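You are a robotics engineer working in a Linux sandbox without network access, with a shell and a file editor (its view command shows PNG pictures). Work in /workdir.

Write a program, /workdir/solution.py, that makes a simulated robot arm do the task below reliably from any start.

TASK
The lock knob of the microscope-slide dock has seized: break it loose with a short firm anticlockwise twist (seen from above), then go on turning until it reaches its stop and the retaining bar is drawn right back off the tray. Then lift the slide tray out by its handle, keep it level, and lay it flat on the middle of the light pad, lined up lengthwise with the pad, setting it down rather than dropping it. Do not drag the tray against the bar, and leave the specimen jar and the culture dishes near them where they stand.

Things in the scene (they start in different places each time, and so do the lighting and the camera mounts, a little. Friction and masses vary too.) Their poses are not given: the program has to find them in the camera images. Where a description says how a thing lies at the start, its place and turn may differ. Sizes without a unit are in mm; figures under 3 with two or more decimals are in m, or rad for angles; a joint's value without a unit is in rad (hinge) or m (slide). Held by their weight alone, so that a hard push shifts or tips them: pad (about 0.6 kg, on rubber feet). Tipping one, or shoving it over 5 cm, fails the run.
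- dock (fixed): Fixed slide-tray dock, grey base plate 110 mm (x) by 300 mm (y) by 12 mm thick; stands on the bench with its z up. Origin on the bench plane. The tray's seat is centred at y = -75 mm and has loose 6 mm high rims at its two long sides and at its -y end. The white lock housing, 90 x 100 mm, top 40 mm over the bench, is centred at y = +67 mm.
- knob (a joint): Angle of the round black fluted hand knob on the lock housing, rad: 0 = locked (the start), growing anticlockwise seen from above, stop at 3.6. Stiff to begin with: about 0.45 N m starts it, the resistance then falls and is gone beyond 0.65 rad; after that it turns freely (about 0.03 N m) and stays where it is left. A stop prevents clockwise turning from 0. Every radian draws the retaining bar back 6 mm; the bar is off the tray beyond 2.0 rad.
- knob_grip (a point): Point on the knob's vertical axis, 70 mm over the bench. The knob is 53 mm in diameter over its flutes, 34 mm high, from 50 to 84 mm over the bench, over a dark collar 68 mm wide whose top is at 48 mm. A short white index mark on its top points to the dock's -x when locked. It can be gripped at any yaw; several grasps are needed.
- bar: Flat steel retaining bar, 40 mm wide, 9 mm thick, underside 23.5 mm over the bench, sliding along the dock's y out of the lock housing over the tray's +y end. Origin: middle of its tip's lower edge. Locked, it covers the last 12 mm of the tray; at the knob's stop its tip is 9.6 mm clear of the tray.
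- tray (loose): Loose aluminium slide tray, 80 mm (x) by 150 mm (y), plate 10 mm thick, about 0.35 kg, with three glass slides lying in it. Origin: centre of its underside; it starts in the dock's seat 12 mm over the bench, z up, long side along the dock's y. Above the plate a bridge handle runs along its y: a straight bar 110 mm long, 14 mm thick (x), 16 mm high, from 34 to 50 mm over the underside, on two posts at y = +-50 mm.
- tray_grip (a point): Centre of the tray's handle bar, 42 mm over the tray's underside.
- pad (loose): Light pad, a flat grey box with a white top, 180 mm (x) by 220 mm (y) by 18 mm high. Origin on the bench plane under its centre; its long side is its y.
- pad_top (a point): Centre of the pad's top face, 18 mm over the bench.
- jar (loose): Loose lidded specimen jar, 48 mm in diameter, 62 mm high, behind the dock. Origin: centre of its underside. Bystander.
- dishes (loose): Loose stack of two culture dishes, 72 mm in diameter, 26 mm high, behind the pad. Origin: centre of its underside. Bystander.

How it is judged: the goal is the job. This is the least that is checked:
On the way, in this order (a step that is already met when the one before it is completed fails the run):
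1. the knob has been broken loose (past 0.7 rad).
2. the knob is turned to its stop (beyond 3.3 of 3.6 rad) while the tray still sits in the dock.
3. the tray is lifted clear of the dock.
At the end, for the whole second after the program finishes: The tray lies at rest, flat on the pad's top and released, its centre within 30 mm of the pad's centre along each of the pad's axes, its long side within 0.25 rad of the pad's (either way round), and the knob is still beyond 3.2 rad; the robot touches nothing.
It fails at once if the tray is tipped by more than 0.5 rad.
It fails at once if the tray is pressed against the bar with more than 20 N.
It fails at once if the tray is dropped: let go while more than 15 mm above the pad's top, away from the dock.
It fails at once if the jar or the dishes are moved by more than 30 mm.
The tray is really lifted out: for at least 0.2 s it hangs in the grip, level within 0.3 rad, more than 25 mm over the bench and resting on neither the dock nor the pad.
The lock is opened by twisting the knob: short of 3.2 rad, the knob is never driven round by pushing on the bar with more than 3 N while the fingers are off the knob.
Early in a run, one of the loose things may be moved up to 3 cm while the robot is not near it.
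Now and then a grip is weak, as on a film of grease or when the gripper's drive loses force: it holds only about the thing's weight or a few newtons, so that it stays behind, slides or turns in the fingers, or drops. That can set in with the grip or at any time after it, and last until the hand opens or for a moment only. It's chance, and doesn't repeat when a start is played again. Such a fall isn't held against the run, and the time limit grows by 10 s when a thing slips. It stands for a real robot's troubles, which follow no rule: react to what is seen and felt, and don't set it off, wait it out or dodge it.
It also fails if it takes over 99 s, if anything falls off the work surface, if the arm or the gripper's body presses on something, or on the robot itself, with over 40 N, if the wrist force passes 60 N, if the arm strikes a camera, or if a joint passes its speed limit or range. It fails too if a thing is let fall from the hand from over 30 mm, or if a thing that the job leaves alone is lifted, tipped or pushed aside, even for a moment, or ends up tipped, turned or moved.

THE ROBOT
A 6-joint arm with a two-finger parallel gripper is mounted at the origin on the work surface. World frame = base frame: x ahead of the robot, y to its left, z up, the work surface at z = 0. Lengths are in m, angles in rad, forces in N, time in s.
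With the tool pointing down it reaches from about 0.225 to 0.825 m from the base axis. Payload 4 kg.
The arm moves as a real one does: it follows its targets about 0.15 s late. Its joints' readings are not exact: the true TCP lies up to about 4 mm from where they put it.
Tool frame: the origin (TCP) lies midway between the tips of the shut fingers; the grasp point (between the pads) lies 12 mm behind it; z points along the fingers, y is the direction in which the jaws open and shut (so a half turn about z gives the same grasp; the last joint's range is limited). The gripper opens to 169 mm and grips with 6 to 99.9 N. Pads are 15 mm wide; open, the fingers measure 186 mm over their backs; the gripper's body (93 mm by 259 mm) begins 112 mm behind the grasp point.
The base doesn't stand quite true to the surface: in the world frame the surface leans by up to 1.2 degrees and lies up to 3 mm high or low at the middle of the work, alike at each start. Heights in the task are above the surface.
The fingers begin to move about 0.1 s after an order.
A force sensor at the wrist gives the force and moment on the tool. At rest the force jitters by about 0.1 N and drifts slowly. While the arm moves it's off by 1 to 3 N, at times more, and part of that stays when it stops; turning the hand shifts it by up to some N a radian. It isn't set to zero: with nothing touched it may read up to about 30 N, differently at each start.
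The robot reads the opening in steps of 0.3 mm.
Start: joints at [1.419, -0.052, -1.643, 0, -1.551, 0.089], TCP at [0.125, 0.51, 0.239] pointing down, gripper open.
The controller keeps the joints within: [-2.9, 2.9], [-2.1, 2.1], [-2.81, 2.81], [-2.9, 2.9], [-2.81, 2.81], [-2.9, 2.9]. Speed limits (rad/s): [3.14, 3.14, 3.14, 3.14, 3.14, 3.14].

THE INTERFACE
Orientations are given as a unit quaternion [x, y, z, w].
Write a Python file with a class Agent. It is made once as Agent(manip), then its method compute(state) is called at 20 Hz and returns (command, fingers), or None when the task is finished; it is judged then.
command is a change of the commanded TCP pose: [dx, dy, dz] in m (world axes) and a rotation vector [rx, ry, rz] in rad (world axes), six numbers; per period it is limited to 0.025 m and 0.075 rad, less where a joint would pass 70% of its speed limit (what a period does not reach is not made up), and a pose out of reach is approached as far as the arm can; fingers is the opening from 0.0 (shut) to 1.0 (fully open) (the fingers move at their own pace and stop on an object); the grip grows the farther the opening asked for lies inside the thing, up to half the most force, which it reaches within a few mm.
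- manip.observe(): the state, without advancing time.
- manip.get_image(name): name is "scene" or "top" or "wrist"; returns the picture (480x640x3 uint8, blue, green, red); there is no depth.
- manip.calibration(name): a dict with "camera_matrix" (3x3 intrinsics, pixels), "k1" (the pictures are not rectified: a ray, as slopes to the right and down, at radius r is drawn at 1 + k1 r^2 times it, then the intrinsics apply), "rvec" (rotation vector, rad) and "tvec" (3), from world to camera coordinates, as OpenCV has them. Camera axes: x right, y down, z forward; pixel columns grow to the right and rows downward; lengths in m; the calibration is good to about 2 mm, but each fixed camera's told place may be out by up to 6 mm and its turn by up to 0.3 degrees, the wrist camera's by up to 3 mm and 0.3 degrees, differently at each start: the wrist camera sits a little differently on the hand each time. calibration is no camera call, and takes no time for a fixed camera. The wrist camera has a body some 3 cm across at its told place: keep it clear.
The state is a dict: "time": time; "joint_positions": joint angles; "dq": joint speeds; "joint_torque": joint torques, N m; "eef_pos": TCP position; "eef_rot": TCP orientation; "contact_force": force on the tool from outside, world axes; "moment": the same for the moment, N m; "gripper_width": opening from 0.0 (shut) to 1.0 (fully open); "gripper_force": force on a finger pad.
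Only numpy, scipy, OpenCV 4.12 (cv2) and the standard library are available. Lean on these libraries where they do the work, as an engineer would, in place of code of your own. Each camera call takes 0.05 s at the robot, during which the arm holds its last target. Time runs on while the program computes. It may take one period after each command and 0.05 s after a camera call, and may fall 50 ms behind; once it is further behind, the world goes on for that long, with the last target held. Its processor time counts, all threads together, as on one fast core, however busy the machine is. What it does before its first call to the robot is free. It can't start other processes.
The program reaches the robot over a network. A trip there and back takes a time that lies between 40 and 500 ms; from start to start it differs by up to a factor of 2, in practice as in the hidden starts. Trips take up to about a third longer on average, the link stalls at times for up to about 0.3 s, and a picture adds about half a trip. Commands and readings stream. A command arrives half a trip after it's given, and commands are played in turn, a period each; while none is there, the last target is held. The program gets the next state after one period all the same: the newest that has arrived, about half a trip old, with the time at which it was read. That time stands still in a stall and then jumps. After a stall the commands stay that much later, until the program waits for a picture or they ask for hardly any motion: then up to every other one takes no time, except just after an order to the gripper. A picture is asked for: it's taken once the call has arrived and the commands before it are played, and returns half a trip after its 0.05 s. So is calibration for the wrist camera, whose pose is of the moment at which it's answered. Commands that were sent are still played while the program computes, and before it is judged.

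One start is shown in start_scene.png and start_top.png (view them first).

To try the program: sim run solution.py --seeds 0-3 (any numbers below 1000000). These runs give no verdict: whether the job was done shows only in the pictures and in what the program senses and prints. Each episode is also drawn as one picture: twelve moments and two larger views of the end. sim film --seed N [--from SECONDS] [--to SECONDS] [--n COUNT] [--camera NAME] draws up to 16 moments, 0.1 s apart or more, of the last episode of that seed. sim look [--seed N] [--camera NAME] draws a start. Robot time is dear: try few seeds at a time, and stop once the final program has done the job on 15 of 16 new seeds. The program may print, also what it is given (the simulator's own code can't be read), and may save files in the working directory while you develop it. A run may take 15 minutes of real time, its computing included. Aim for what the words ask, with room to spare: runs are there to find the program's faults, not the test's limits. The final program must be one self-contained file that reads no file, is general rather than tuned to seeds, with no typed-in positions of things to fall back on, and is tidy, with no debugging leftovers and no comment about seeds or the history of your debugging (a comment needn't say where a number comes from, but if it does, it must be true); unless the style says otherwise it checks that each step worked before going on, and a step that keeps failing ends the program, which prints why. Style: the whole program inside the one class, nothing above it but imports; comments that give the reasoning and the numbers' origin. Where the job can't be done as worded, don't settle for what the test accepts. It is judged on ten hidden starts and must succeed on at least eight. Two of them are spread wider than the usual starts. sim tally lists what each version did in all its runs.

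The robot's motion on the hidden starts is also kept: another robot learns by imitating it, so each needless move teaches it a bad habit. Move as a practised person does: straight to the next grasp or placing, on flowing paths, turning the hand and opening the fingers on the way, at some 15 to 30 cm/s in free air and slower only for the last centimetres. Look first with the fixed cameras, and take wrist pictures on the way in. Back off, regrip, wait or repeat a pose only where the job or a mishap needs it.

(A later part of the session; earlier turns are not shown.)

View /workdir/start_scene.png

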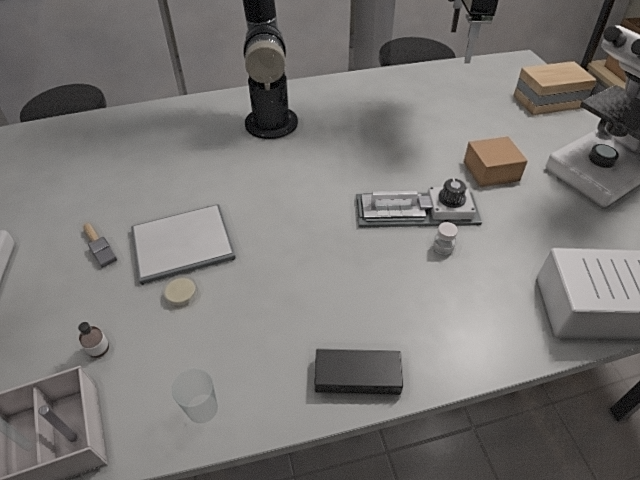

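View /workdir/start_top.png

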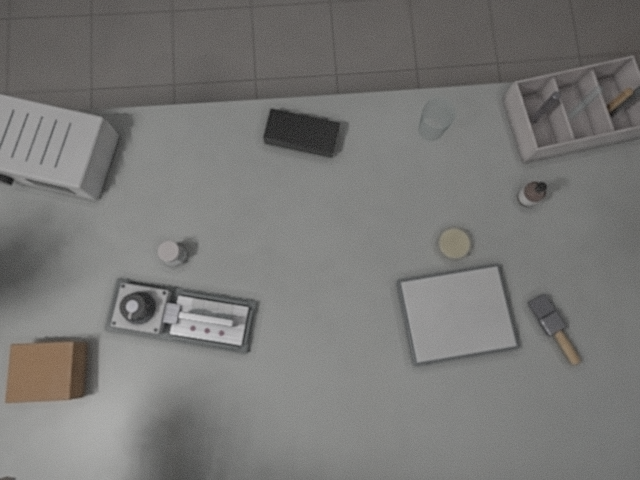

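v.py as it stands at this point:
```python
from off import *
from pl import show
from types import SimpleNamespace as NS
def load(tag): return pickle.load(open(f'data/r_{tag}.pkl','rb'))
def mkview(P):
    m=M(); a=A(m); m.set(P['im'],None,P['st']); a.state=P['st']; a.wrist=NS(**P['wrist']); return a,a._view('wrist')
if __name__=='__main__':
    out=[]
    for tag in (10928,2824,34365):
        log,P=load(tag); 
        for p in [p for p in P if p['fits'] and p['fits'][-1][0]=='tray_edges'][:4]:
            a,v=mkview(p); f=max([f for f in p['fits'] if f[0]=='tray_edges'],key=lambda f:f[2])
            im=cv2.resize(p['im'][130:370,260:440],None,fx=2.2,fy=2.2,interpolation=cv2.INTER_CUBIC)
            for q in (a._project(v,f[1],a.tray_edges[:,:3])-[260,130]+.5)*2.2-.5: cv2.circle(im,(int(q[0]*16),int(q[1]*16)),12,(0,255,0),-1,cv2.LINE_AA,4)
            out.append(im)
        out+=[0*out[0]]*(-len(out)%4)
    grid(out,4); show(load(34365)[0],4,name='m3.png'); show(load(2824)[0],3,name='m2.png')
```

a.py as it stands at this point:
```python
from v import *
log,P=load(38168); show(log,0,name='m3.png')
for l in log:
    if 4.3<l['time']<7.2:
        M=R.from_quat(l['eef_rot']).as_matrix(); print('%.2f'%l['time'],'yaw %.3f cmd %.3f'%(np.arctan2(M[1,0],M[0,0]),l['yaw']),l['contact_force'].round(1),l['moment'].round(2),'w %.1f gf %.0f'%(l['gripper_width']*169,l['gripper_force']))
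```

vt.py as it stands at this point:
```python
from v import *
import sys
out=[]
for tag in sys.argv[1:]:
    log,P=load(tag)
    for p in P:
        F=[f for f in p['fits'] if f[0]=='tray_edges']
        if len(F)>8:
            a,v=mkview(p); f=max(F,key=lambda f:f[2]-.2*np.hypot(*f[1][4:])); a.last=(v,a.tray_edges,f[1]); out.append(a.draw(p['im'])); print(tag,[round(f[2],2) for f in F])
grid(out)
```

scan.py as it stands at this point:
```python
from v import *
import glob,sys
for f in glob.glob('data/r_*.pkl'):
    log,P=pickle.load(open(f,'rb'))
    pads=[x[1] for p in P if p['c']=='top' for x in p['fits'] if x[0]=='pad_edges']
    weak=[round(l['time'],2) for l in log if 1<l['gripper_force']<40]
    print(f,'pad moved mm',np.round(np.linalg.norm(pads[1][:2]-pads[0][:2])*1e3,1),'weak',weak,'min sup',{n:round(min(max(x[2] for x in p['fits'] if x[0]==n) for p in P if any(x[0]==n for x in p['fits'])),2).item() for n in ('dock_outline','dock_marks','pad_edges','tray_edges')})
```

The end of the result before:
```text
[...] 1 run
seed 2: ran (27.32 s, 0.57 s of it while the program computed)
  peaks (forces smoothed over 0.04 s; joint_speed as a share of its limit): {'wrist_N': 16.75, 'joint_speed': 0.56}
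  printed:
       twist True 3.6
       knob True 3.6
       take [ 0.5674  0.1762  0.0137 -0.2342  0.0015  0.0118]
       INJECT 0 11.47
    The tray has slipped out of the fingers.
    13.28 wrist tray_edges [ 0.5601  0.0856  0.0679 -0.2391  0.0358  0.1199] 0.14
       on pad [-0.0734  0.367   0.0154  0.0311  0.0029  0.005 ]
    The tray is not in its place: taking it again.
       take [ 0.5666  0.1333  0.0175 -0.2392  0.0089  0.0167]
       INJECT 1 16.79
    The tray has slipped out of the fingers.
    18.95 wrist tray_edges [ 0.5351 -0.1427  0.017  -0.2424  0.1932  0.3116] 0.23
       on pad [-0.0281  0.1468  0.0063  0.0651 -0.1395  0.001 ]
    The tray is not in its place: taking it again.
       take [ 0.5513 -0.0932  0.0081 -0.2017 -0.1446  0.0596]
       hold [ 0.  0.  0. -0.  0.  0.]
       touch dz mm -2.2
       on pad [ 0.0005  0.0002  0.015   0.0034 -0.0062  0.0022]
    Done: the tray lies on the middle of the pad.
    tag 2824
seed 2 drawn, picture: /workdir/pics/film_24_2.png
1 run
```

```bash
cd /workdir; cat > a.py <<'E'
from v import *
log,P=load(16791); show(log,11,name='m3.png')
for l in log:
    if 22.3<l['time']<25: print('%.2f'%l['time'],l['eef_pos']*1e3,l['contact_force'].round(1),'w %.1f cmd %.0f gf %.1f'%(l['gripper_width']*169,l['f']*1e3,l['gripper_force']))
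E
python3 a.py; python3 vt.py 16791 2824 >/dev/null; sim film --seed 5 --from 12.4 --to 26 --n 16 --camera wrist
```

View /workdir/m.png

```text
22.52 [561.4507 -34.307  105.2896] [ 2.1 -9.7 -1.3] w 64.9 cmd 44 gf 0.0
22.57 [561.4484 -34.0815 105.2875] [ 2.1 -9.8 -1.4] w 64.9 cmd 44 gf 0.0
22.62 [561.4975 -33.5296 105.2971] [ 2.  -9.7 -1.2] w 64.9 cmd 44 gf 0.0
22.68 [561.5123 -32.8228 105.2718] [ 2.2 -9.4 -0.9] w 64.6 cmd 44 gf 0.0
22.72 [561.3814 -32.0971 105.1012] [ 2.5 -7.  -0.8] w 59.6 cmd 44 gf 0.0
22.77 [560.9172 -32.2681 104.445 ] [ 2.  -9.9 -0.6] w 50.4 cmd 44 gf 0.0
22.82 [561.0317 -32.2457 102.6025] [ 1.9 -9.7 -0.3] w 45.9 cmd 44 gf 0.0
22.87 [561.3287 -31.7899 100.1613] [  1.9 -10.1   0.1] w 44.9 cmd 44 gf 0.0
22.92 [561.5159 -31.0383  95.529 ] [ 1.6 -8.6  0.1] w 44.3 cmd 44 gf 0.0
22.97 [561.4309 -30.4885  89.3252] [ 1.9 -9.4 -1.1] w 44.1 cmd 44 gf 0.0
23.02 [561.2133 -29.3109  80.8745] [ 2.2 -9.5 -0.6] w 44.1 cmd 44 gf 0.0
23.07 [561.0877 -28.1645  73.131 ] [ 2.6 -9.5 -1.9] w 44.1 cmd 44 gf 0.0
23.12 [561.06   -27.1483  66.5276] [ 2.  -9.8 -1.1] w 44.1 cmd 44 gf 0.0
23.17 [561.0549 -25.8897  58.6268] [ 1.  -9.1 -1.7] w 44.1 cmd 44 gf 0.0
23.23 [561.1164 -24.4659  49.9018] [ 1.7 -9.4 -1.3] w 44.1 cmd 44 gf 0.0
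23.27 [561.1018 -23.3911  43.3136] [ 0.8 -9.2 -2.9] w 44.1 cmd 5 gf 0.0
23.32 [561.074  -22.482   37.9623] [ 1.6 -9.2 -2.8] w 44.1 cmd 5 gf 0.0
23.38 [561.1239 -21.8541  34.1983] [ 1.9 -9.7 -2.1] w 44.1 cmd 5 gf 0.0
23.42 [561.2441 -21.5099  32.1593] [ 2.3 -9.5 -2. ] w 44.1 cmd 5 gf 0.0
23.47 [561.4596 -21.2331  30.7546] [ 2.3 -9.2 -1.6] w 44.1 cmd 5 gf 0.0
23.52 [561.7111 -21.0833  30.0081] [ 1.9 -9.3 -1.4] w 38.5 cmd 5 gf 0.0
23.57 [561.897  -21.0408  29.8188] [ 2.  -9.5 -1.4] w 30.3 cmd 5 gf 0.0
23.62 [562.0052 -20.9664  29.671 ] [ 2.  -9.6 -1.4] w 16.6 cmd 5 gf 0.0
23.68 [561.9802 -20.9741  29.6452] [ 1.4 -9.9 -0.2] w 13.2 cmd 5 gf 50.0
23.72 [561.9978 -20.9746  29.6623] [  1.4 -10.2  -0.4] w 13.2 cmd 5 gf 49.9
23.77 [561.9936 -20.9631  29.6579] [  1.5 -10.1  -0.2] w 13.2 cmd 5 gf 49.9
23.82 [561.9964 -20.9574  29.6672] [  1.3 -10.   -0.3] w 13.2 cmd 5 gf 49.9
23.87 [561.95   -20.9794  29.6357] [  1.3 -10.1   0.1] w 13.5 cmd 5 gf 37.8
23.92 [561.9687 -20.9525  29.6452] [ 1.4 -9.9  0.2] w 13.5 cmd 5 gf 35.0
23.97 [561.9737 -20.9623  29.6452] [  1.4 -10.1   0.2] w 13.5 cmd 5 gf 34.6
24.02 [561.9775 -20.9769  29.6452] [  1.9 -10.2   0. ] w 13.5 cmd 5 gf 34.6
24.07 [561.963  -20.9592  29.782 ] [  2.2 -10.   -4.9] w 13.5 cmd 5 gf 34.6
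24.12 [561.2571 -20.8364  30.5061] [  3.2 -10.5  -6. ] w 13.5 cmd 5 gf 34.6
24.17 [559.5456 -21.0765  33.1383] [ 1.9 -9.6 -6.5] w 13.7 cmd 5 gf 34.6
24.22 [558.0761 -22.0303  38.3938] [ 1.1 -9.1 -6.9] w 13.7 cmd 5 gf 34.6
24.27 [557.9864 -23.4161  47.7004] [  1.2 -10.8  -5.9] w 13.7 cmd 5 gf 34.6
24.32 [558.7586 -22.8965  56.0921] [ 1.8 -9.  -5.4] w 13.2 cmd 5 gf 34.5
24.37 [559.5869 -21.565   67.0591] [  1.3 -10.7  -1. ] w 8.2 cmd 65 gf 0.0
24.43 [560.9665 -18.0522  79.5126] [  2.9 -10.   -0.1] w 6.1 cmd 65 gf 0.0
24.48 [561.7203 -12.5153  88.1255] [  3.  -10.2  -1.3] w 5.3 cmd 65 gf 0.0
24.52 [562.0605  -5.9578  93.4371] [  2.4 -10.5  -1.1] w 5.0 cmd 65 gf 0.0
24.57 [562.1731   3.4407  97.5926] [ 2.5 -9.8 -1. ] w 5.0 cmd 65 gf 0.0
24.62 [561.9944  10.7732 100.1519] [ 2.5 -7.5 -1.5] w 10.6 cmd 65 gf 0.0
24.67 [561.7079  12.8914 101.0282] [ 2.1 -7.9 -1.4] w 18.7 cmd 65 gf 0.0
24.73 [561.4997  14.4273 101.5564] [ 2.  -8.6 -1.9] w 32.5 cmd 65 gf 0.0
24.77 [561.4201  14.9319 101.7562] [ 2.3 -8.6 -1.6] w 44.9 cmd 65 gf 0.0
24.82 [561.4446  15.1092 101.8785] [ 2.3 -8.9 -1.6] w 55.1 cmd 65 gf 0.0
24.88 [561.4861  15.0815 102.0873] [ 2.4 -8.8 -1.7] w 62.0 cmd 65 gf 0.0
24.92 [561.4918  14.8298 102.3381] [ 2.2 -8.8 -1.9] w 63.9 cmd 65 gf 0.0
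24.98 [561.4301  13.9127 103.1249] [ 2.2 -8.3 -1.6] w 64.6 cmd 65 gf 0.0
picture: /workdir/pics/part_0_5.png
```

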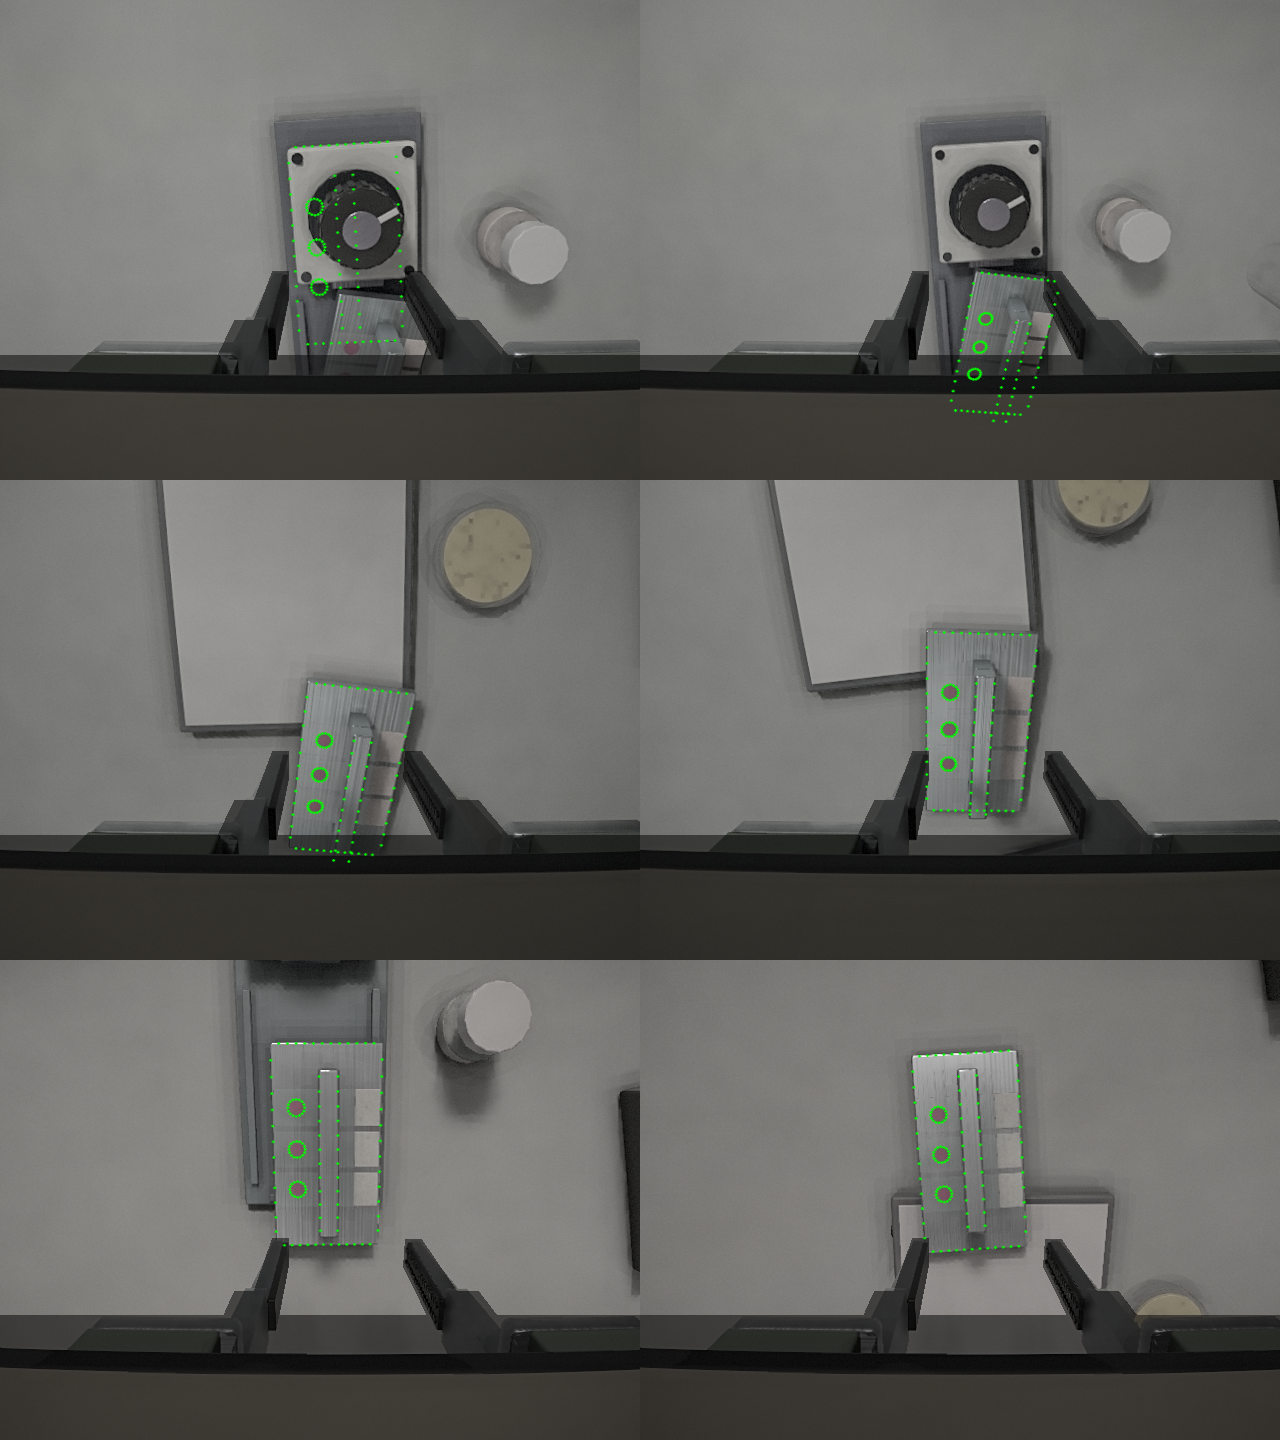

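```bash
cd /workdir; for s in $(seq 200 229); do sim look --seed $s --camera top; done | awk '{print $2}' > looks.txt
cat > a.py <<'E'
from v import *
import glob
d=pickle.load(open('data/s_113717.pkl','rb')); m=M(); m.set(*d['top'],d['st'])
class Q(solution.Agent):
    def _fit(s,*a,**k): r=super()._fit(*a,**k); s.sup=r[1]; return r
a=Q(m); out=[]
for f in open('looks.txt').read().split():
    m.im=cv2.imread(f); v=a._view('top'); D=a._find_on_bench(v,a.dock_outline,2*np.pi); s1=a.sup; P=a._find_on_bench(v,a.pad_edges,np.pi)
    print(D[[0,1,3]].round(2),'%.2f'%s1,P[[0,1,3]].round(2),'%.2f'%a.sup)
    im=m.im.copy()
    for p,E in ((D,a.dock_outline),(P,a.pad_edges)):
        for q in a._project(v,p,E[:,:3]): cv2.circle(im,tuple(q.round().astype(int).tolist()),2,(0,255,0),-1)
    out.append(cv2.resize(im[100:420],None,fx=.5,fy=.5,interpolation=cv2.INTER_AREA))
grid(out,5)
rng=np.random.default_rng(0); worst=[]
for f in glob.glob('data/r_*.pkl'):
    log,P=pickle.load(open(f,'rb'))
    for kind in ('top','wrist'):
        p=[p for p in P[2:] if p['c']==kind and any(x[0]=='pad_edges' and x[2]>.9 for x in p['fits'])][0]; true=[x[1] for x in p['fits'] if x[0]=='pad_edges'][0]
        m.set(p['im'],None,p['st']); a.state=p['st']; a.wrist=NS(**p['wrist']); a._camera=lambda n:NS(**p['cam'])
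        for k in range(4):
            b=rng.uniform(0,7); a.pad=true+[.033*np.cos(b),.033*np.sin(b),0,rng.uniform(-.18,.18),0,0]; a.dock=a.rough_dock=np.zeros(6)
            a._recheck_pad() if kind=='top' else a._locate_pad(a._view('wrist'))
            worst.append(abs(a.pad-true)[:4])
print(np.max(worst,0),len(worst))
E
python3 a.py
(cat solution.py wrap.txt; cat <<'E'
_D=Agent
class Agent(_D):
    def _reachable_yaw(s,pose,yaw,period=np.pi):
        z=s._wrist_zero; s._wrist_zero=lambda p:z(p)-1.5; r=super()._reachable_yaw(pose,yaw,period); del s._wrist_zero; return r
E
) > iC.py; sim run iC.py --seeds 1
```

View /workdir/m.png

```text
[ 0.67  0.12 -0.19] 0.89 [ 0.61 -0.27 -0.08] 0.87
[0.52 0.2  0.1 ] 0.90 [ 0.58 -0.24  0.06] 0.98
[0.52 0.2  0.15] 0.94 [ 0.5  -0.15  0.24] 1.00
[ 0.57  0.2  -0.11] 0.86 [ 0.45 -0.18 -0.04] 1.00
[ 0.57  0.19 -0.21] 0.90 [ 0.37 -0.22 -0.15] 1.00
[ 0.55  0.11 -0.2 ] 0.93 [ 0.59 -0.27 -0.25] 1.00
[ 0.62  0.16 -0.12] 0.86 [ 0.56 -0.15  0.2 ] 0.99
[ 0.46  0.22 -0.  ] 0.85 [ 0.69 -0.11 -0.15] 1.00
[0.64 0.27 0.02] 0.71 [ 0.7  -0.21  0.2 ] 0.99
[ 0.48 -0.25 -0.39] 0.83 [0.56 0.24 0.06] 1.00
[ 0.57 -0.21  0.05] 0.86 [ 0.51  0.1  -0.03] 1.00
[0.54 0.26 0.06] 0.86 [ 0.5  -0.2  -0.02] 1.00
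[ 0.57 -0.21  0.16] 0.81 [0.43 0.13 0.06] 1.00
[ 0.56 -0.11 -0.15] 0.75 [ 0.62  0.24 -0.31] 0.99
[0.48 0.08 0.05] 0.90 [ 0.58 -0.26 -0.47] 1.00
[0.58 0.26 0.26] 0.85 [ 0.43 -0.25  0.11] 0.86
[0.54 0.21 0.03] 0.91 [ 0.67 -0.21 -0.06] 1.00
[0.55 0.13 0.06] 0.96 [ 0.52 -0.18  0.09] 1.00
[0.59 0.15 0.06] 0.93 [ 0.49 -0.17 -0.25] 0.97
[ 0.48 -0.15  0.32] 0.86 [ 0.63  0.25 -0.17] 1.00
[ 0.63 -0.22  0.24] 0.86 [0.66 0.17 0.27] 0.98
[0.56 0.18 0.1 ] 0.88 [ 0.41 -0.26 -0.17] 0.99
[ 0.51 -0.14  0.14] 0.87 [ 0.58  0.27 -0.06] 1.00
[ 0.49 -0.27 -0.18] 0.95 [0.58 0.13 0.02] 0.99
[ 0.45 -0.24 -0.29] 0.86 [0.64 0.13 0.23] 1.00
[ 0.58  0.1  -0.21] 0.83 [ 0.47 -0.26  0.08] 0.96
[0.67 0.13 0.11] 0.80 [ 0.61 -0.2  -0.35] 1.00
[ 0.53 -0.21 -0.12] 0.84 [0.67 0.12 0.27] 1.00
[ 0.46  0.22 -0.18] 0.76 [ 0.6  -0.11  0.25] 0.97
[ 0.52  0.22 -0.2 ] 0.91 [ 0.58 -0.31 -0.18] 1.00
[0.0002 0.0004 0.0017 0.0024] 104
seed 1: ran (24.22 s, 0.36 s of it while the program computed)
  peaks (forces smoothed over 0.04 s; joint_speed as a share of its limit): {'wrist_N': 9.49, 'joint_speed': 0.56}
  printed:
       twist True 3.601
    12.48 wrist dock_marks [ 0.5585 -0.2658 -0.0044  0.2772  0.0127  0.0059] 0.00
       knob False 3.6
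    The tray has slipped out of the fingers.
       on pad [ 0.0393 -0.61    0.0191  0.3309  0.0052  0.0013]
    The tray is not in its place: taking it again.
       touch dz mm -0.5
       on pad [-0.      0.0007  0.016  -0.0002 -0.0172  0.0045]
    Done: the tray lies on the middle of the pad.
    tag 10928
seed 1 drawn, picture: /workdir/pics/film_25_1.png
1 run
```

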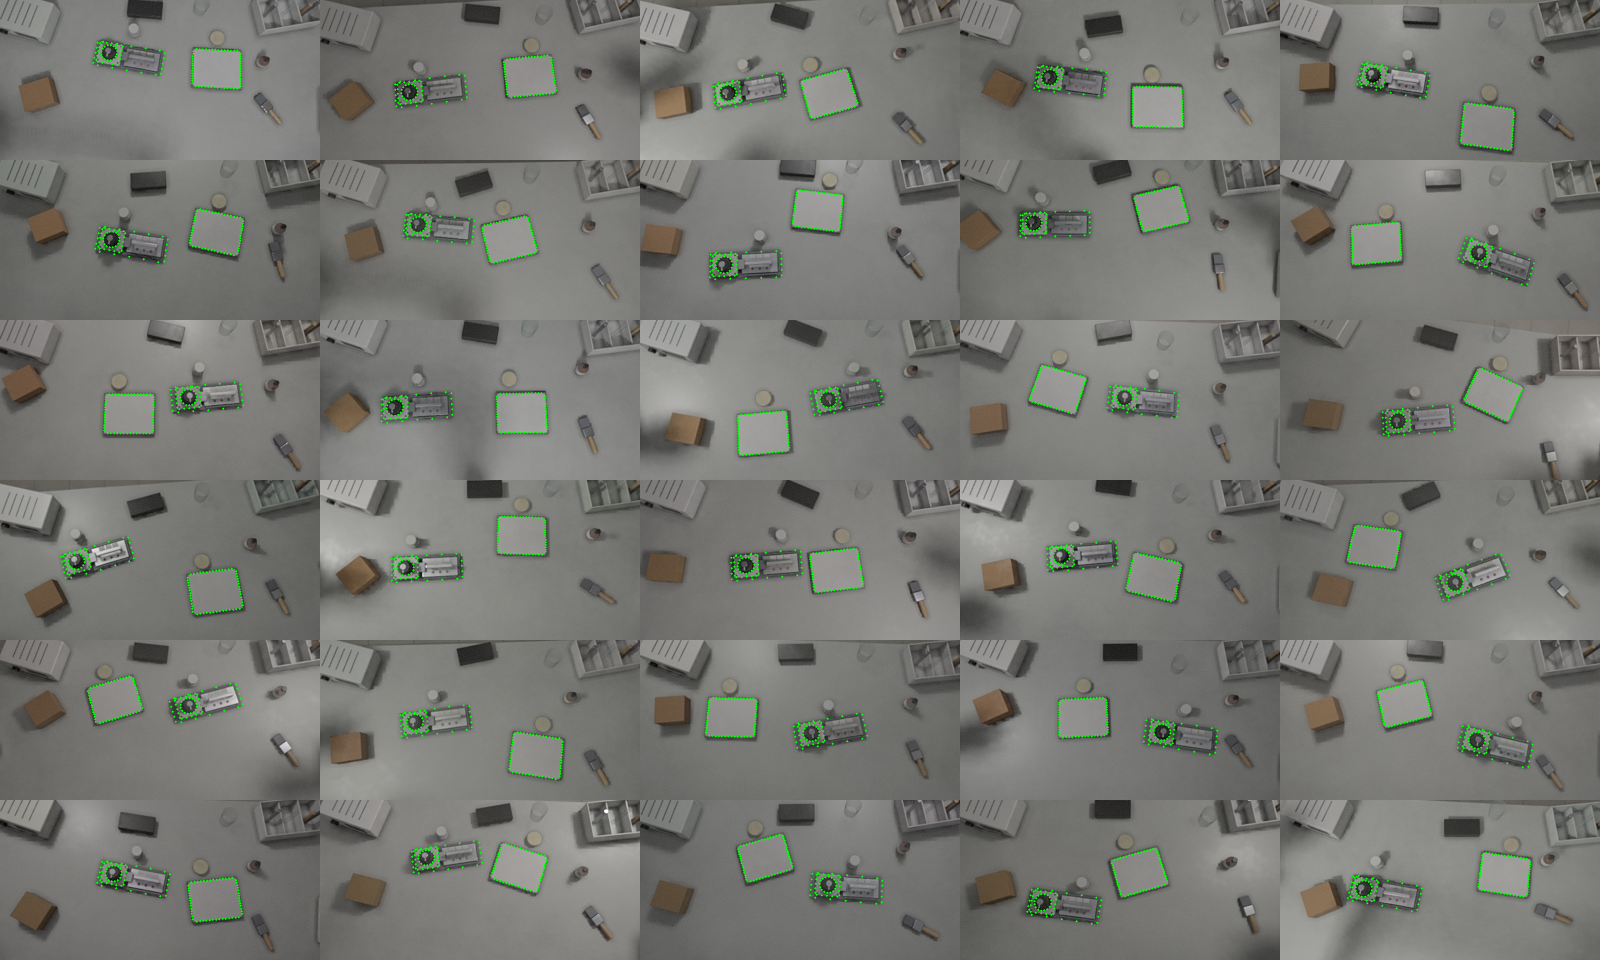

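```bash
cd /workdir; cat > a.py <<'E'
from v import *
log,P=load(10928)
for l in log:
    if 13.4<l['time']<15.3: print('%.2f'%l['time'],(l['eef_pos']*1e3).round(1),l['contact_force'].round(1),'w %.1f gf %.1f'%(l['gripper_width']*169,l['gripper_force']))
E
python3 a.py; awk 'length>100{print FILENAME": "FNR}' solution.py; sed -n 1,400p solution.py
```

```text
13.60 [ 576.8 -338.8   28.6] [-6.3 -0.4 -3.1] w 26.4 gf 0.0
13.65 [ 577.  -339.    28.6] [-6.5 -0.9 -3.1] w 14.8 gf 0.0
13.70 [ 577.1 -339.    28.6] [-7.2 -1.  -3. ] w 13.5 gf 49.9
13.75 [ 577.1 -339.    28.6] [-7.2 -0.9 -2. ] w 13.5 gf 49.9
13.80 [ 577.1 -339.    28.6] [-7.3 -0.7 -1.5] w 13.5 gf 49.9
13.85 [ 577.1 -339.    28.5] [-7.5 -0.7 -1.2] w 13.5 gf 49.9
13.90 [ 577.1 -339.1   28.5] [-7.4 -0.9 -1.4] w 13.7 gf 19.7
13.95 [ 577.1 -339.1   28.5] [-7.5 -0.9 -1.6] w 13.7 gf 16.4
14.00 [ 577.1 -339.    28.5] [-7.3 -0.9 -1.7] w 13.7 gf 16.1
14.05 [ 577.1 -339.    28.5] [-7.3 -0.9 -1.8] w 13.7 gf 16.0
14.10 [ 577.1 -339.    28.5] [-7.  -1.  -2.2] w 13.7 gf 16.0
14.15 [ 576.8 -338.8   28.9] [-4.9 -1.4 -6.1] w 13.7 gf 16.0
14.20 [ 575.7 -338.2   31.4] [-6.3 -0.9 -5.8] w 13.7 gf 16.0
14.25 [ 575.3 -338.    36.7] [-6.5 -1.  -5.4] w 14.0 gf 16.0
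14.30 [ 575.4 -338.1   44.7] [-6.7 -1.1 -6.2] w 13.7 gf 16.0
14.35 [ 575.4 -338.1   55.1] [-7.  -1.  -5.2] w 13.2 gf 15.4
14.40 [ 576.4 -338.6   67.2] [-6.5 -0.5 -2.9] w 7.9 gf 0.0
14.45 [ 577.  -338.9   80.2] [-7.6  0.3 -3.5] w 6.1 gf 0.0
14.50 [ 577.1 -338.7   92.9] [-6.9  0.1 -3.9] w 5.3 gf 0.0
14.55 [ 576.7 -337.8  104.6] [-6.9 -0.6 -1.9] w 5.0 gf 0.0
14.60 [ 576.4 -335.3  114. ] [-6.1 -0.2 -1.2] w 5.0 gf 0.0
14.64 [ 576.2 -332.3  119.2] [-6.6 -0.6 -0.3] w 7.9 gf 0.0
14.70 [ 576.9 -328.6  123. ] [-4.6  2.1 -2.1] w 18.7 gf 0.0
14.74 [ 576.7 -327.9  124.1] [-7.  -1.3 -2.1] w 28.5 gf 0.0
14.79 [ 576.5 -327.2  124.6] [-6.3 -0.7 -2.9] w 40.6 gf 0.0
14.85 [ 576.4 -327.   124.9] [-6.7 -0.6 -2.8] w 55.1 gf 0.0
14.90 [ 576.4 -326.9  124.9] [-6.5 -0.6 -3. ] w 61.5 gf 0.0
14.95 [ 576.4 -326.9  124.9] [-6.6 -0.8 -3.2] w 63.9 gf 0.0
15.00 [ 576.8 -327.1  124.9] [-6.8 -0.4 -2.8] w 64.6 gf 0.0
15.05 [ 578.1 -328.5  124.7] [-6.3  0.  -2. ] w 64.9 gf 0.0
15.10 [ 578.8 -330.7  123.4] [-6.5 -1.2 -1.8] w 64.9 gf 0.0
15.15 [ 578.7 -333.   120.6] [-6.6 -1.3 -3. ] w 64.9 gf 0.0
15.20 [ 578.1 -334.8  117.5] [-6.7 -1.4 -4.2] w 64.9 gf 0.0
15.25 [ 577.5 -336.2  115. ] [-6.8 -0.8 -4. ] w 64.9 gf 0.0
solution.py: 348
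solution.py: 527
solution.py: 540
solution.py: 596
import functools
from types import SimpleNamespace

import cv2
import numpy as np
from scipy.ndimage import convolve1d, map_coordinates
from scipy.optimize import least_squares
from scipy.spatial.transform import Rotation


class Agent:
    """Unlocks the slide dock, lifts the tray out and lays it on the light pad.

    The job is one generator, `_job`, which sets `target` and `opening` and yields once a period.
    Things are found by matching models of their edges to the pictures: roughly with the top
    camera, then exactly with the wrist camera on the way in.

    A pose is [x, y, z, yaw, lean about x, lean about y], in m and rad. A hand pose with no lean
    points straight down, and its yaw is the heading of the tool's x, the wrist camera's side.
    """

    class Failed(Exception):
        """A step did not work, and trying again is of no use."""

    # The robot, from its description.
    PERIOD = 0.05
    STROKE = 0.169
    WRIST_RANGE = 2.8  # the last joint's 2.9 rad, less a margin
    START = np.array([0.125, 0.510, 0.239])  # the commanded TCP; the reading is 2 mm off it
    POINT_DOWN = np.diag([1.0, -1.0, -1.0, 1.0])

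    # The things, from the task's description.
    KNOB_Y, KNOB_TOP, KNOB_WIDTH, KNOB_STOP = 0.067, 0.084, 0.053, 3.6
    SEAT_Y, SEAT_Z = -0.075, 0.012
    HANDLE_WIDTH = 0.014
    PAD_TOP = 0.018
    JAR_TOP = 0.062

    # Fingertip heights, over the bench for the knob and over its underside for the tray.
    KNOB_GRIP_Z = 0.057  # 27 mm of pad on the flutes, 9 mm clear of the collar
    KNOB_LOOK_Z = 0.110  # 26 mm over the knob; all four screws show between the fingers
    TRAY_GRIP_Z = 0.022  # deep, so that the handle can slide 28 mm before it is lost
    TRAY_LOOK_Z = 0.098  # level with KNOB_LOOK_Z while the tray is in its seat

    WIDE = 0.080  # opening that clears the knob by 13 mm a side and leaves the tray in view
    NARROW = 0.044  # opening that clears the handle by 15 mm a side
    SQUEEZE = 0.009  # an order this far inside a thing gives the full grip, 50 N

    # Speeds, as (m/s, rad/s); a command may turn the hand by at most 1.5 rad/s.
    FAST, NEAR, SLOW = (0.28, 1.4), (0.16, 0.8), (0.06, 0.4)
    CREEP = (0.006, 0.04)  # contact is felt some 0.3 s late: this overruns it by 2 mm, 0.012 rad
    TRIES = 4

    # Picture channels: brightness and red minus green, both relative to the light round about.
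    LIGHT, RED = 0, 1

    def __init__(self, manip):
        self.manip = manip
        self.state = self.target = self.sent = None
        self.opening = self.STROKE
        self.wrist = self.dock = self.rough_dock = self.pad = None
        self.knob_angle = 0.0
        self._build_models()
        self.script = self._job()

    def compute(self, state):
        self.state = state
        if self.target is None:
            self.target = self.sent = np.r_[self.START, self._hand()[3], 0.0, 0.0]
        try:
            next(self.script)
        except StopIteration:
            return None
        except self.Failed as reason:
            print(f"Giving up: {reason}.")
            return None
        # What the controller cuts off a step is not made up, so stay under 0.025 m and 0.075 rad.
        step = self.target - self.sent
        step /= max(1.0, np.linalg.norm(step[:3]) / 0.02, np.linalg.norm(step[3:]) / 0.073)
        old, new = self._frame(self.sent), self._frame(self.sent + step)
        self.sent = self.sent + step
        turn = Rotation.from_matrix(new[:3, :3] @ old[:3, :3].T).as_rotvec()
        return np.r_[new[:3, 3] - old[:3, 3], turn], self.opening / self.STROKE

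    # ------------------------------------------------------------------ the job

    def _job(self):
        self._survey()
        tray = yield from self._unlock()
        for attempt in range(self.TRIES + 1):
            snagged = self._force_over(30)  # counted from the empty hand
            if (yield from self._take(tray, recheck_pad=attempt == 0)):
                tray = yield from self._carry_to_pad(tray, snagged)
            tray = yield from self._let_go_and_look(tray)
            if self._lies_on_pad(tray):
                print("Done: the tray lies on the middle of the pad.")
                return
            print("The tray is not in its place: taking it again.")
            tray = yield from self._look_squarely_at(tray)
        raise self.Failed("the tray could not be brought to the middle of the pad")

    def _survey(self):
        """Calibrate the wrist camera and find the dock and the pad, before anything moves."""
        self.wrist = self._camera("wrist")
        self.wrist.extrinsic = self.wrist.extrinsic @ self._frame(self._hand()) @ self.POINT_DOWN
        self._locate_fingers()
        for name in ("top", "scene", "top"):
            view = self._view(name)
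            if self.dock is None:
                self.dock = self._find_on_bench(view, self.dock_outline, 2 * np.pi)
            if self.pad is None:
                self.pad = self._find_on_bench(view, self.pad_edges, np.pi)
            if self.dock is not None and self.pad is not None:
                self.rough_dock = self.dock
                return
        raise self.Failed(f"the {'dock' if self.dock is None else 'pad'} is not to be seen")

    def _unlock(self):
        """Turn the knob to its stop. Ends over the tray's handle and returns the tray's pose."""
        # The last joint spans 5.8 rad, so one grasp can do all 3.6. Starting lengthwise to the
        # dock shows its marks best and ends within half a radian of the tray's grasp.
        over = self._at_knob(self.KNOB_LOOK_Z, self.dock[3] - np.pi / 2)
        self.opening = self.WIDE
        yield from self._move(*self._round_base(over))
        yield from self._locate_dock()
        end_yaw = self.target[3] + self.KNOB_STOP
        for _ in range(self.TRIES + 1):
            yaw = end_yaw - (self.KNOB_STOP - self.knob_angle)
            at_stop = ((yield from self._reach_knob(yaw))
                       and (yield from self._close_on(self.KNOB_WIDTH))
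                       and (yield from self._twist()))
            yield from self._open_to(self.WIDE)
            if not at_stop:
                # A slipping grip hides how far the knob went; its index mark tells.
                yield from self._locate_dock()
            if self._knob_at_stop():
                tray = yield from self._approach_seat()
                if self._knob_at_stop():
                    return tray
            print(f"The knob is only at {self.knob_angle:.2f} rad: gripping it again.")
        raise self.Failed("the knob would not turn to its stop")

    def _knob_at_stop(self):
        # The index mark reads to about 0.01 rad.
        return self.knob_angle > self.KNOB_STOP - 0.05

    def _at_knob(self, height, yaw):
        """Hand pose on the knob's axis, as near to `yaw` as leaves room for the whole turn."""
        pose = self._offset(self.dock, 0, self.KNOB_Y, height)
        middle = self._wrist_zero(pose)
        to_go = self.KNOB_STOP - self.knob_angle
        room = self.WRIST_RANGE - 0.15
        yaw = self._nearest(yaw, middle - to_go / 2, 2 * np.pi)
        pose[3] = np.clip(yaw, middle - room, middle + room - to_go)
        return pose

    def _reach_knob(self, yaw):
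        """Bring the open fingers round the knob: from over it, over the tray, or in place.

        False if they met something on the way.
        """
        grip = self._at_knob(self.KNOB_GRIP_Z, yaw)
        legs = []
        if np.linalg.norm(grip[:2] - self.target[:2]) > 0.03:
            legs.append((self._at_knob(self.KNOB_LOOK_Z, yaw), self.FAST))
        if self.target[2] > grip[2] + 0.02:
            legs += [(self._offset(grip, 0, 0, 0.025), self.NEAR), (grip, self.NEAR)]
        else:
            legs.append((grip, self.FAST))
        blocked = yield from self._move(*legs, until=self._force_over(20))
        if blocked:
            yield from self._move((self._at_knob(self.KNOB_LOOK_Z, self.target[3]), self.FAST))
        return not blocked

    def _twist(self):
        """Break the knob loose and turn on in one sweep. True if the stop was felt where due."""
        start, start_angle = self.target, self.knob_angle
        idle = free = self.state["moment"][2]
        jammed = self._force_over(40)
        broke_loose, at_stop = start_angle > 0.2, False

        def angle():
            return start_angle + self._hand()[3] - start[3]

        def interrupted():
            # The sensor's offset wanders by some 0.2 N m a radian, so each torque is counted from
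            # a reading taken just before it.
            nonlocal free, broke_loose, at_stop
            moment = self.state["moment"][2]
            if angle() < self.KNOB_STOP - 0.1:
                free = moment
            at_stop = free - moment > 0.25  # the free knob takes 0.03 N m
            # A seized knob pushes back with 0.45 N m. If it never did, the fingers are slipping.
            broke_loose = broke_loose or idle - moment > 0.22
            return at_stop or (angle() > 0.4 and not broke_loose) or jammed()

        def turned_to(knob_angle):
            return start + [0, 0, 0, max(knob_angle - start_angle, 0), 0, 0]

        yield from self._move((turned_to(self.KNOB_STOP - 0.08), self.FAST),
                              (turned_to(self.KNOB_STOP), self.SLOW),
                              (turned_to(self.KNOB_STOP + 0.04), self.CREEP), until=interrupted)
        if at_stop:
            self.knob_angle = self.KNOB_STOP
            self.target = turned_to(angle())  # stop leaning on it
        return at_stop

    def _approach_seat(self):
        """Go from the knob to over the tray, and look at both. Returns the tray's pose."""
        seat = self._offset(self.dock, 0, self.SEAT_Y, self.SEAT_Z)
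        # Stopping 15 mm short of the handle's middle keeps the whole knob in the picture.
        over = self._at_handle(self._offset(seat, 0, 0.015, 0), self.TRAY_LOOK_Z)
        rise = self.KNOB_LOOK_Z - self.KNOB_GRIP_Z - 0.01
        yield from self._move((self._offset(self.target, 0, 0, rise), self.FAST),
                              (over, self.FAST))
        for _ in range(self.TRIES):
            view = yield from self._look()
            self._read_knob(view)
            # The seat fixes the tray's height and lean, and its rims leave a few mm of play.
            tray = self._find_near(view, self.tray_edges, seat, 0.012, 0.08,
                                   [0.01, 0.01, 0, 0.1, 0, 0], needed=0.5)
            if tray is not None:
                return tray
        raise self.Failed("the tray is not to be seen in the dock")

    def _at_handle(self, tray, height):
        """Hand pose over the handle's middle, with the jaws across it."""
        pose = self._offset(tray, 0, 0, height)
        pose[3] = self._reachable_yaw(pose, tray[3] + np.pi / 2)
        return pose

    def _take(self, tray, recheck_pad):
        """Come down on the tray's handle and grip it. True if it is between the fingers."""
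        grip = self._at_handle(tray, self.TRAY_GRIP_Z)
        self.opening = self.NARROW
        # Lined up by 40 mm over the grip, where the fingertips are still 12 mm over the handle.
        if (yield from self._move((self._offset(grip, 0, 0, 0.04), self.NEAR), (grip, self.NEAR),
                                  until=self._force_over(15))):
            self.target = self._hand()
            return False
        if recheck_pad:
            # The arm stands still anyway while the fingers shut.
            self.opening = self.HANDLE_WIDTH - self.SQUEEZE
            yield
            self._recheck_pad()
        return (yield from self._close_on(self.HANDLE_WIDTH))

    def _carry_to_pad(self, tray, snagged):
        """Lift the tray, carry it level and set it down. Returns about where it now is."""
        in_hand = np.linalg.inv(self._frame(self.target)) @ self._frame(tray)
        if (yield from self._move(*self._carry_legs(in_hand),
                                  until=lambda: self._lost_grip() or snagged())):
            if not self._lost_grip():
                self.target = self._hand()
                yield
                raise self.Failed("the tray is caught on something")
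            print("The tray has slipped out of the fingers.")
        else:
            view = yield from self._look()
            if not self._lost_grip():
                self._locate_pad(view)
                in_hand = self._check_hold(view, in_hand)
                yield from self._lower_until_touch(self._hand_for(in_hand, self.PAD_TOP))
        return self._pose(self._frame(self._hand()) @ in_hand)

    def _hand_for(self, in_hand, height):
        """Hand pose that holds the tray level and lengthwise at `height` over the pad's base."""
        tray = self._frame(self._offset(self.pad, 0, 0, height))
        options = []
        for half_turn in (0, np.pi):
            pose = self._pose(tray @ self._frame([0, 0, 0, half_turn, 0, 0])
                              @ np.linalg.inv(in_hand))
            pose[3] = self._reachable_yaw(pose, pose[3], 2 * np.pi)
            options.append(pose)
        return min(options, key=lambda pose: abs(pose[3] - self.target[3]))

    def _carry_legs(self, in_hand):
        """An arch from where the tray lies to over the pad, no higher than it has to be."""
        start, end = self.target, self._hand_for(in_hand, self.JAR_TOP + 0.018)
        knob = self._offset(self.dock, 0, self.KNOB_Y, self.KNOB_TOP)
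        line = np.linspace(start, end, 30)
        # The tray reaches 85 mm from its centre and the knob 27 mm from its axis.
        passes_knob = np.linalg.norm(line[:, :2] - knob[:2], axis=1).min() < 0.125
        # 30 mm clear the knob even if the handle slides down to the fingertips.
        top = knob[2] + self.TRAY_GRIP_Z + 0.03 if passes_knob else end[2]
        length = np.linalg.norm(end[:2] - start[:2])
        beyond = end + (start - end) * min(0.05 / max(length, 1e-3), 0.5)
        beyond[2] = top
        return [(self._offset(start, 0, 0, 0.012), self.SLOW),  # out of the 6 mm rims
                (np.r_[start[:2], top, start[3], beyond[4:]], self.FAST),
                (beyond, self.FAST), (end, self.FAST)]

    def _lower_until_touch(self, rest):
        """Lower the tray to the hand pose `rest`, and on until the wrist feels it being borne."""
        hanging = self.state["contact_force"][2]
        felt = 0

        def push():
            return self.state["contact_force"][2] - hanging

        def low():
            return self.state["eef_pos"][2] < rest[2] + 0.004

        def borne():
            # The tray weighs 3.4 N. The sensor is off by up to 3 N in motion, so only a lasting
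            # push counts, and until the last few mm only a clear one.
            nonlocal felt
            felt = felt + 1 if push() > (2.5 if low() else 7.0) else 0
            return felt >= 2 or self._lost_grip()

        legs = [(self._offset(rest, 0, 0, height), speeds) for height, speeds
                in ((0.014, self.NEAR), (0.001, self.SLOW), (-0.012, self.CREEP))]
        for _ in range(self.TRIES):
            felt = 0
            if not (yield from self._move(*[leg for leg in legs if leg[0][2] < self.target[2]],
                                          until=borne)):
                break
            # The commands have run ahead of the touch: take back all but 0.5 mm.
            self.target = np.r_[self.target[:2], self.state["eef_pos"][2] - 0.0005, self.target[3:]]
            if low() or self._lost_grip():
                return
            # Letting go higher up than expected is only safe if the push lasts at rest.
            yield from self._hold(0.6)
            if push() > 2.5:
                return
        raise self.Failed("nothing was felt under the tray, so it is not let go")

    def _let_go_and_look(self, guess):
        """Open, rise clear and find the tray, which is thought to be near `guess`."""
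        yield from self._open_to(self.WIDE - 0.015)
        for height in (0.115, 0.17, 0.25):
            above = np.r_[guess[:2], self.dock[2] + height, self.target[3], 0.0, 0.0]
            rise = max(min(above[2] - self.target[2], 0.05), 0.0)
            yield from self._move((self._offset(self.target, 0, 0, rise), self.FAST),
                                  (above, self.FAST))
            view = yield from self._look()
            tray = self._find_loose_tray(view, guess)
            if tray is not None:
                self._locate_pad(view)
                return tray
        raise self.Failed("the tray is nowhere to be seen")

    def _look_squarely_at(self, tray):
        """Go over a tray that was seen from aside, perhaps half hidden, and place it better."""
        if np.hypot(*tray[4:]) > 0.8:
            raise self.Failed("the tray has fallen on its side")
        over = self._at_handle(tray, self.TRAY_LOOK_Z)
        if np.linalg.norm(over[:2] - self.target[:2]) < 0.025 and abs(over[3] - self.target[3]) < 0.3:
            return tray
        over[2] = max(over[2], self.dock[2] + self.KNOB_LOOK_Z)
        yield from self._move((over, self.FAST))
        better = self._find_loose_tray((yield from self._look()), tray)
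        return tray if better is None else better

    def _lies_on_pad(self, tray):
        """True within half the task's allowances, 30 mm and 0.25 rad, and flat."""
        on_pad = self._pose(np.linalg.inv(self._frame(self.pad)) @ self._frame(tray))
        return (np.abs(on_pad[:2]).max() < 0.015 and np.hypot(*on_pad[4:]) < 0.1
                and abs(self._nearest(on_pad[3], 0, np.pi)) < 0.125)

    # ------------------------------------------------------------------ moving and feeling

    def _move(self, *legs, until=lambda: False):
        """Flow through legs of (pose, speeds). True if `until` cut the move short."""
        poses = np.array([self.target] + [pose for pose, _ in legs])
        steps = np.diff(poses, axis=0)
        sizes = np.c_[np.linalg.norm(steps[:, :3], axis=1), np.linalg.norm(steps[:, 3:], axis=1)]
        times = np.r_[0, np.cumsum((sizes / [speeds for _, speeds in legs]).max(axis=1) + 1e-6)]
        # A 0.4 s Hann window gives gentle starts and stops and rounds corners by some 10 mm.
        window = np.hanning(9)
        clock = np.arange(-0.1, times[-1] + 0.2, self.PERIOD)
        path = np.stack([np.interp(clock, times, column) for column in poses.T], axis=1)
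        path = convolve1d(path, window / window.sum(), axis=0, mode="nearest")
        for pose in path:
            if until():
                return True
            self.target = pose
            yield
        return False

    def _round_base(self, goal):
        """Legs of a straight move, bent where it would come within 0.33 m of the base."""
        line = np.linspace(self.target, goal, 12)[1:]
        radius = np.linalg.norm(line[:, :2], axis=1, keepdims=True)
        line[:, :2] *= np.maximum(min(0.33, radius[-1, 0]) / radius, 1)
        return [(pose, self.FAST) for pose in line]

    def _wait_for(self, condition):
        """Hold still until an order shows its effect; 1.5 s covers the slowest link and a stall."""
        return (yield from self._hold(1.5, until=condition))

    def _hold(self, duration, until=lambda: False):
        end = self.state["time"] + duration
        while self.state["time"] < end and not until():
            yield
        return until()

    def _close_on(self, width):
        """Shut the fingers. True once they press firmly on something of that width."""
        for _ in range(self.TRIES):
```

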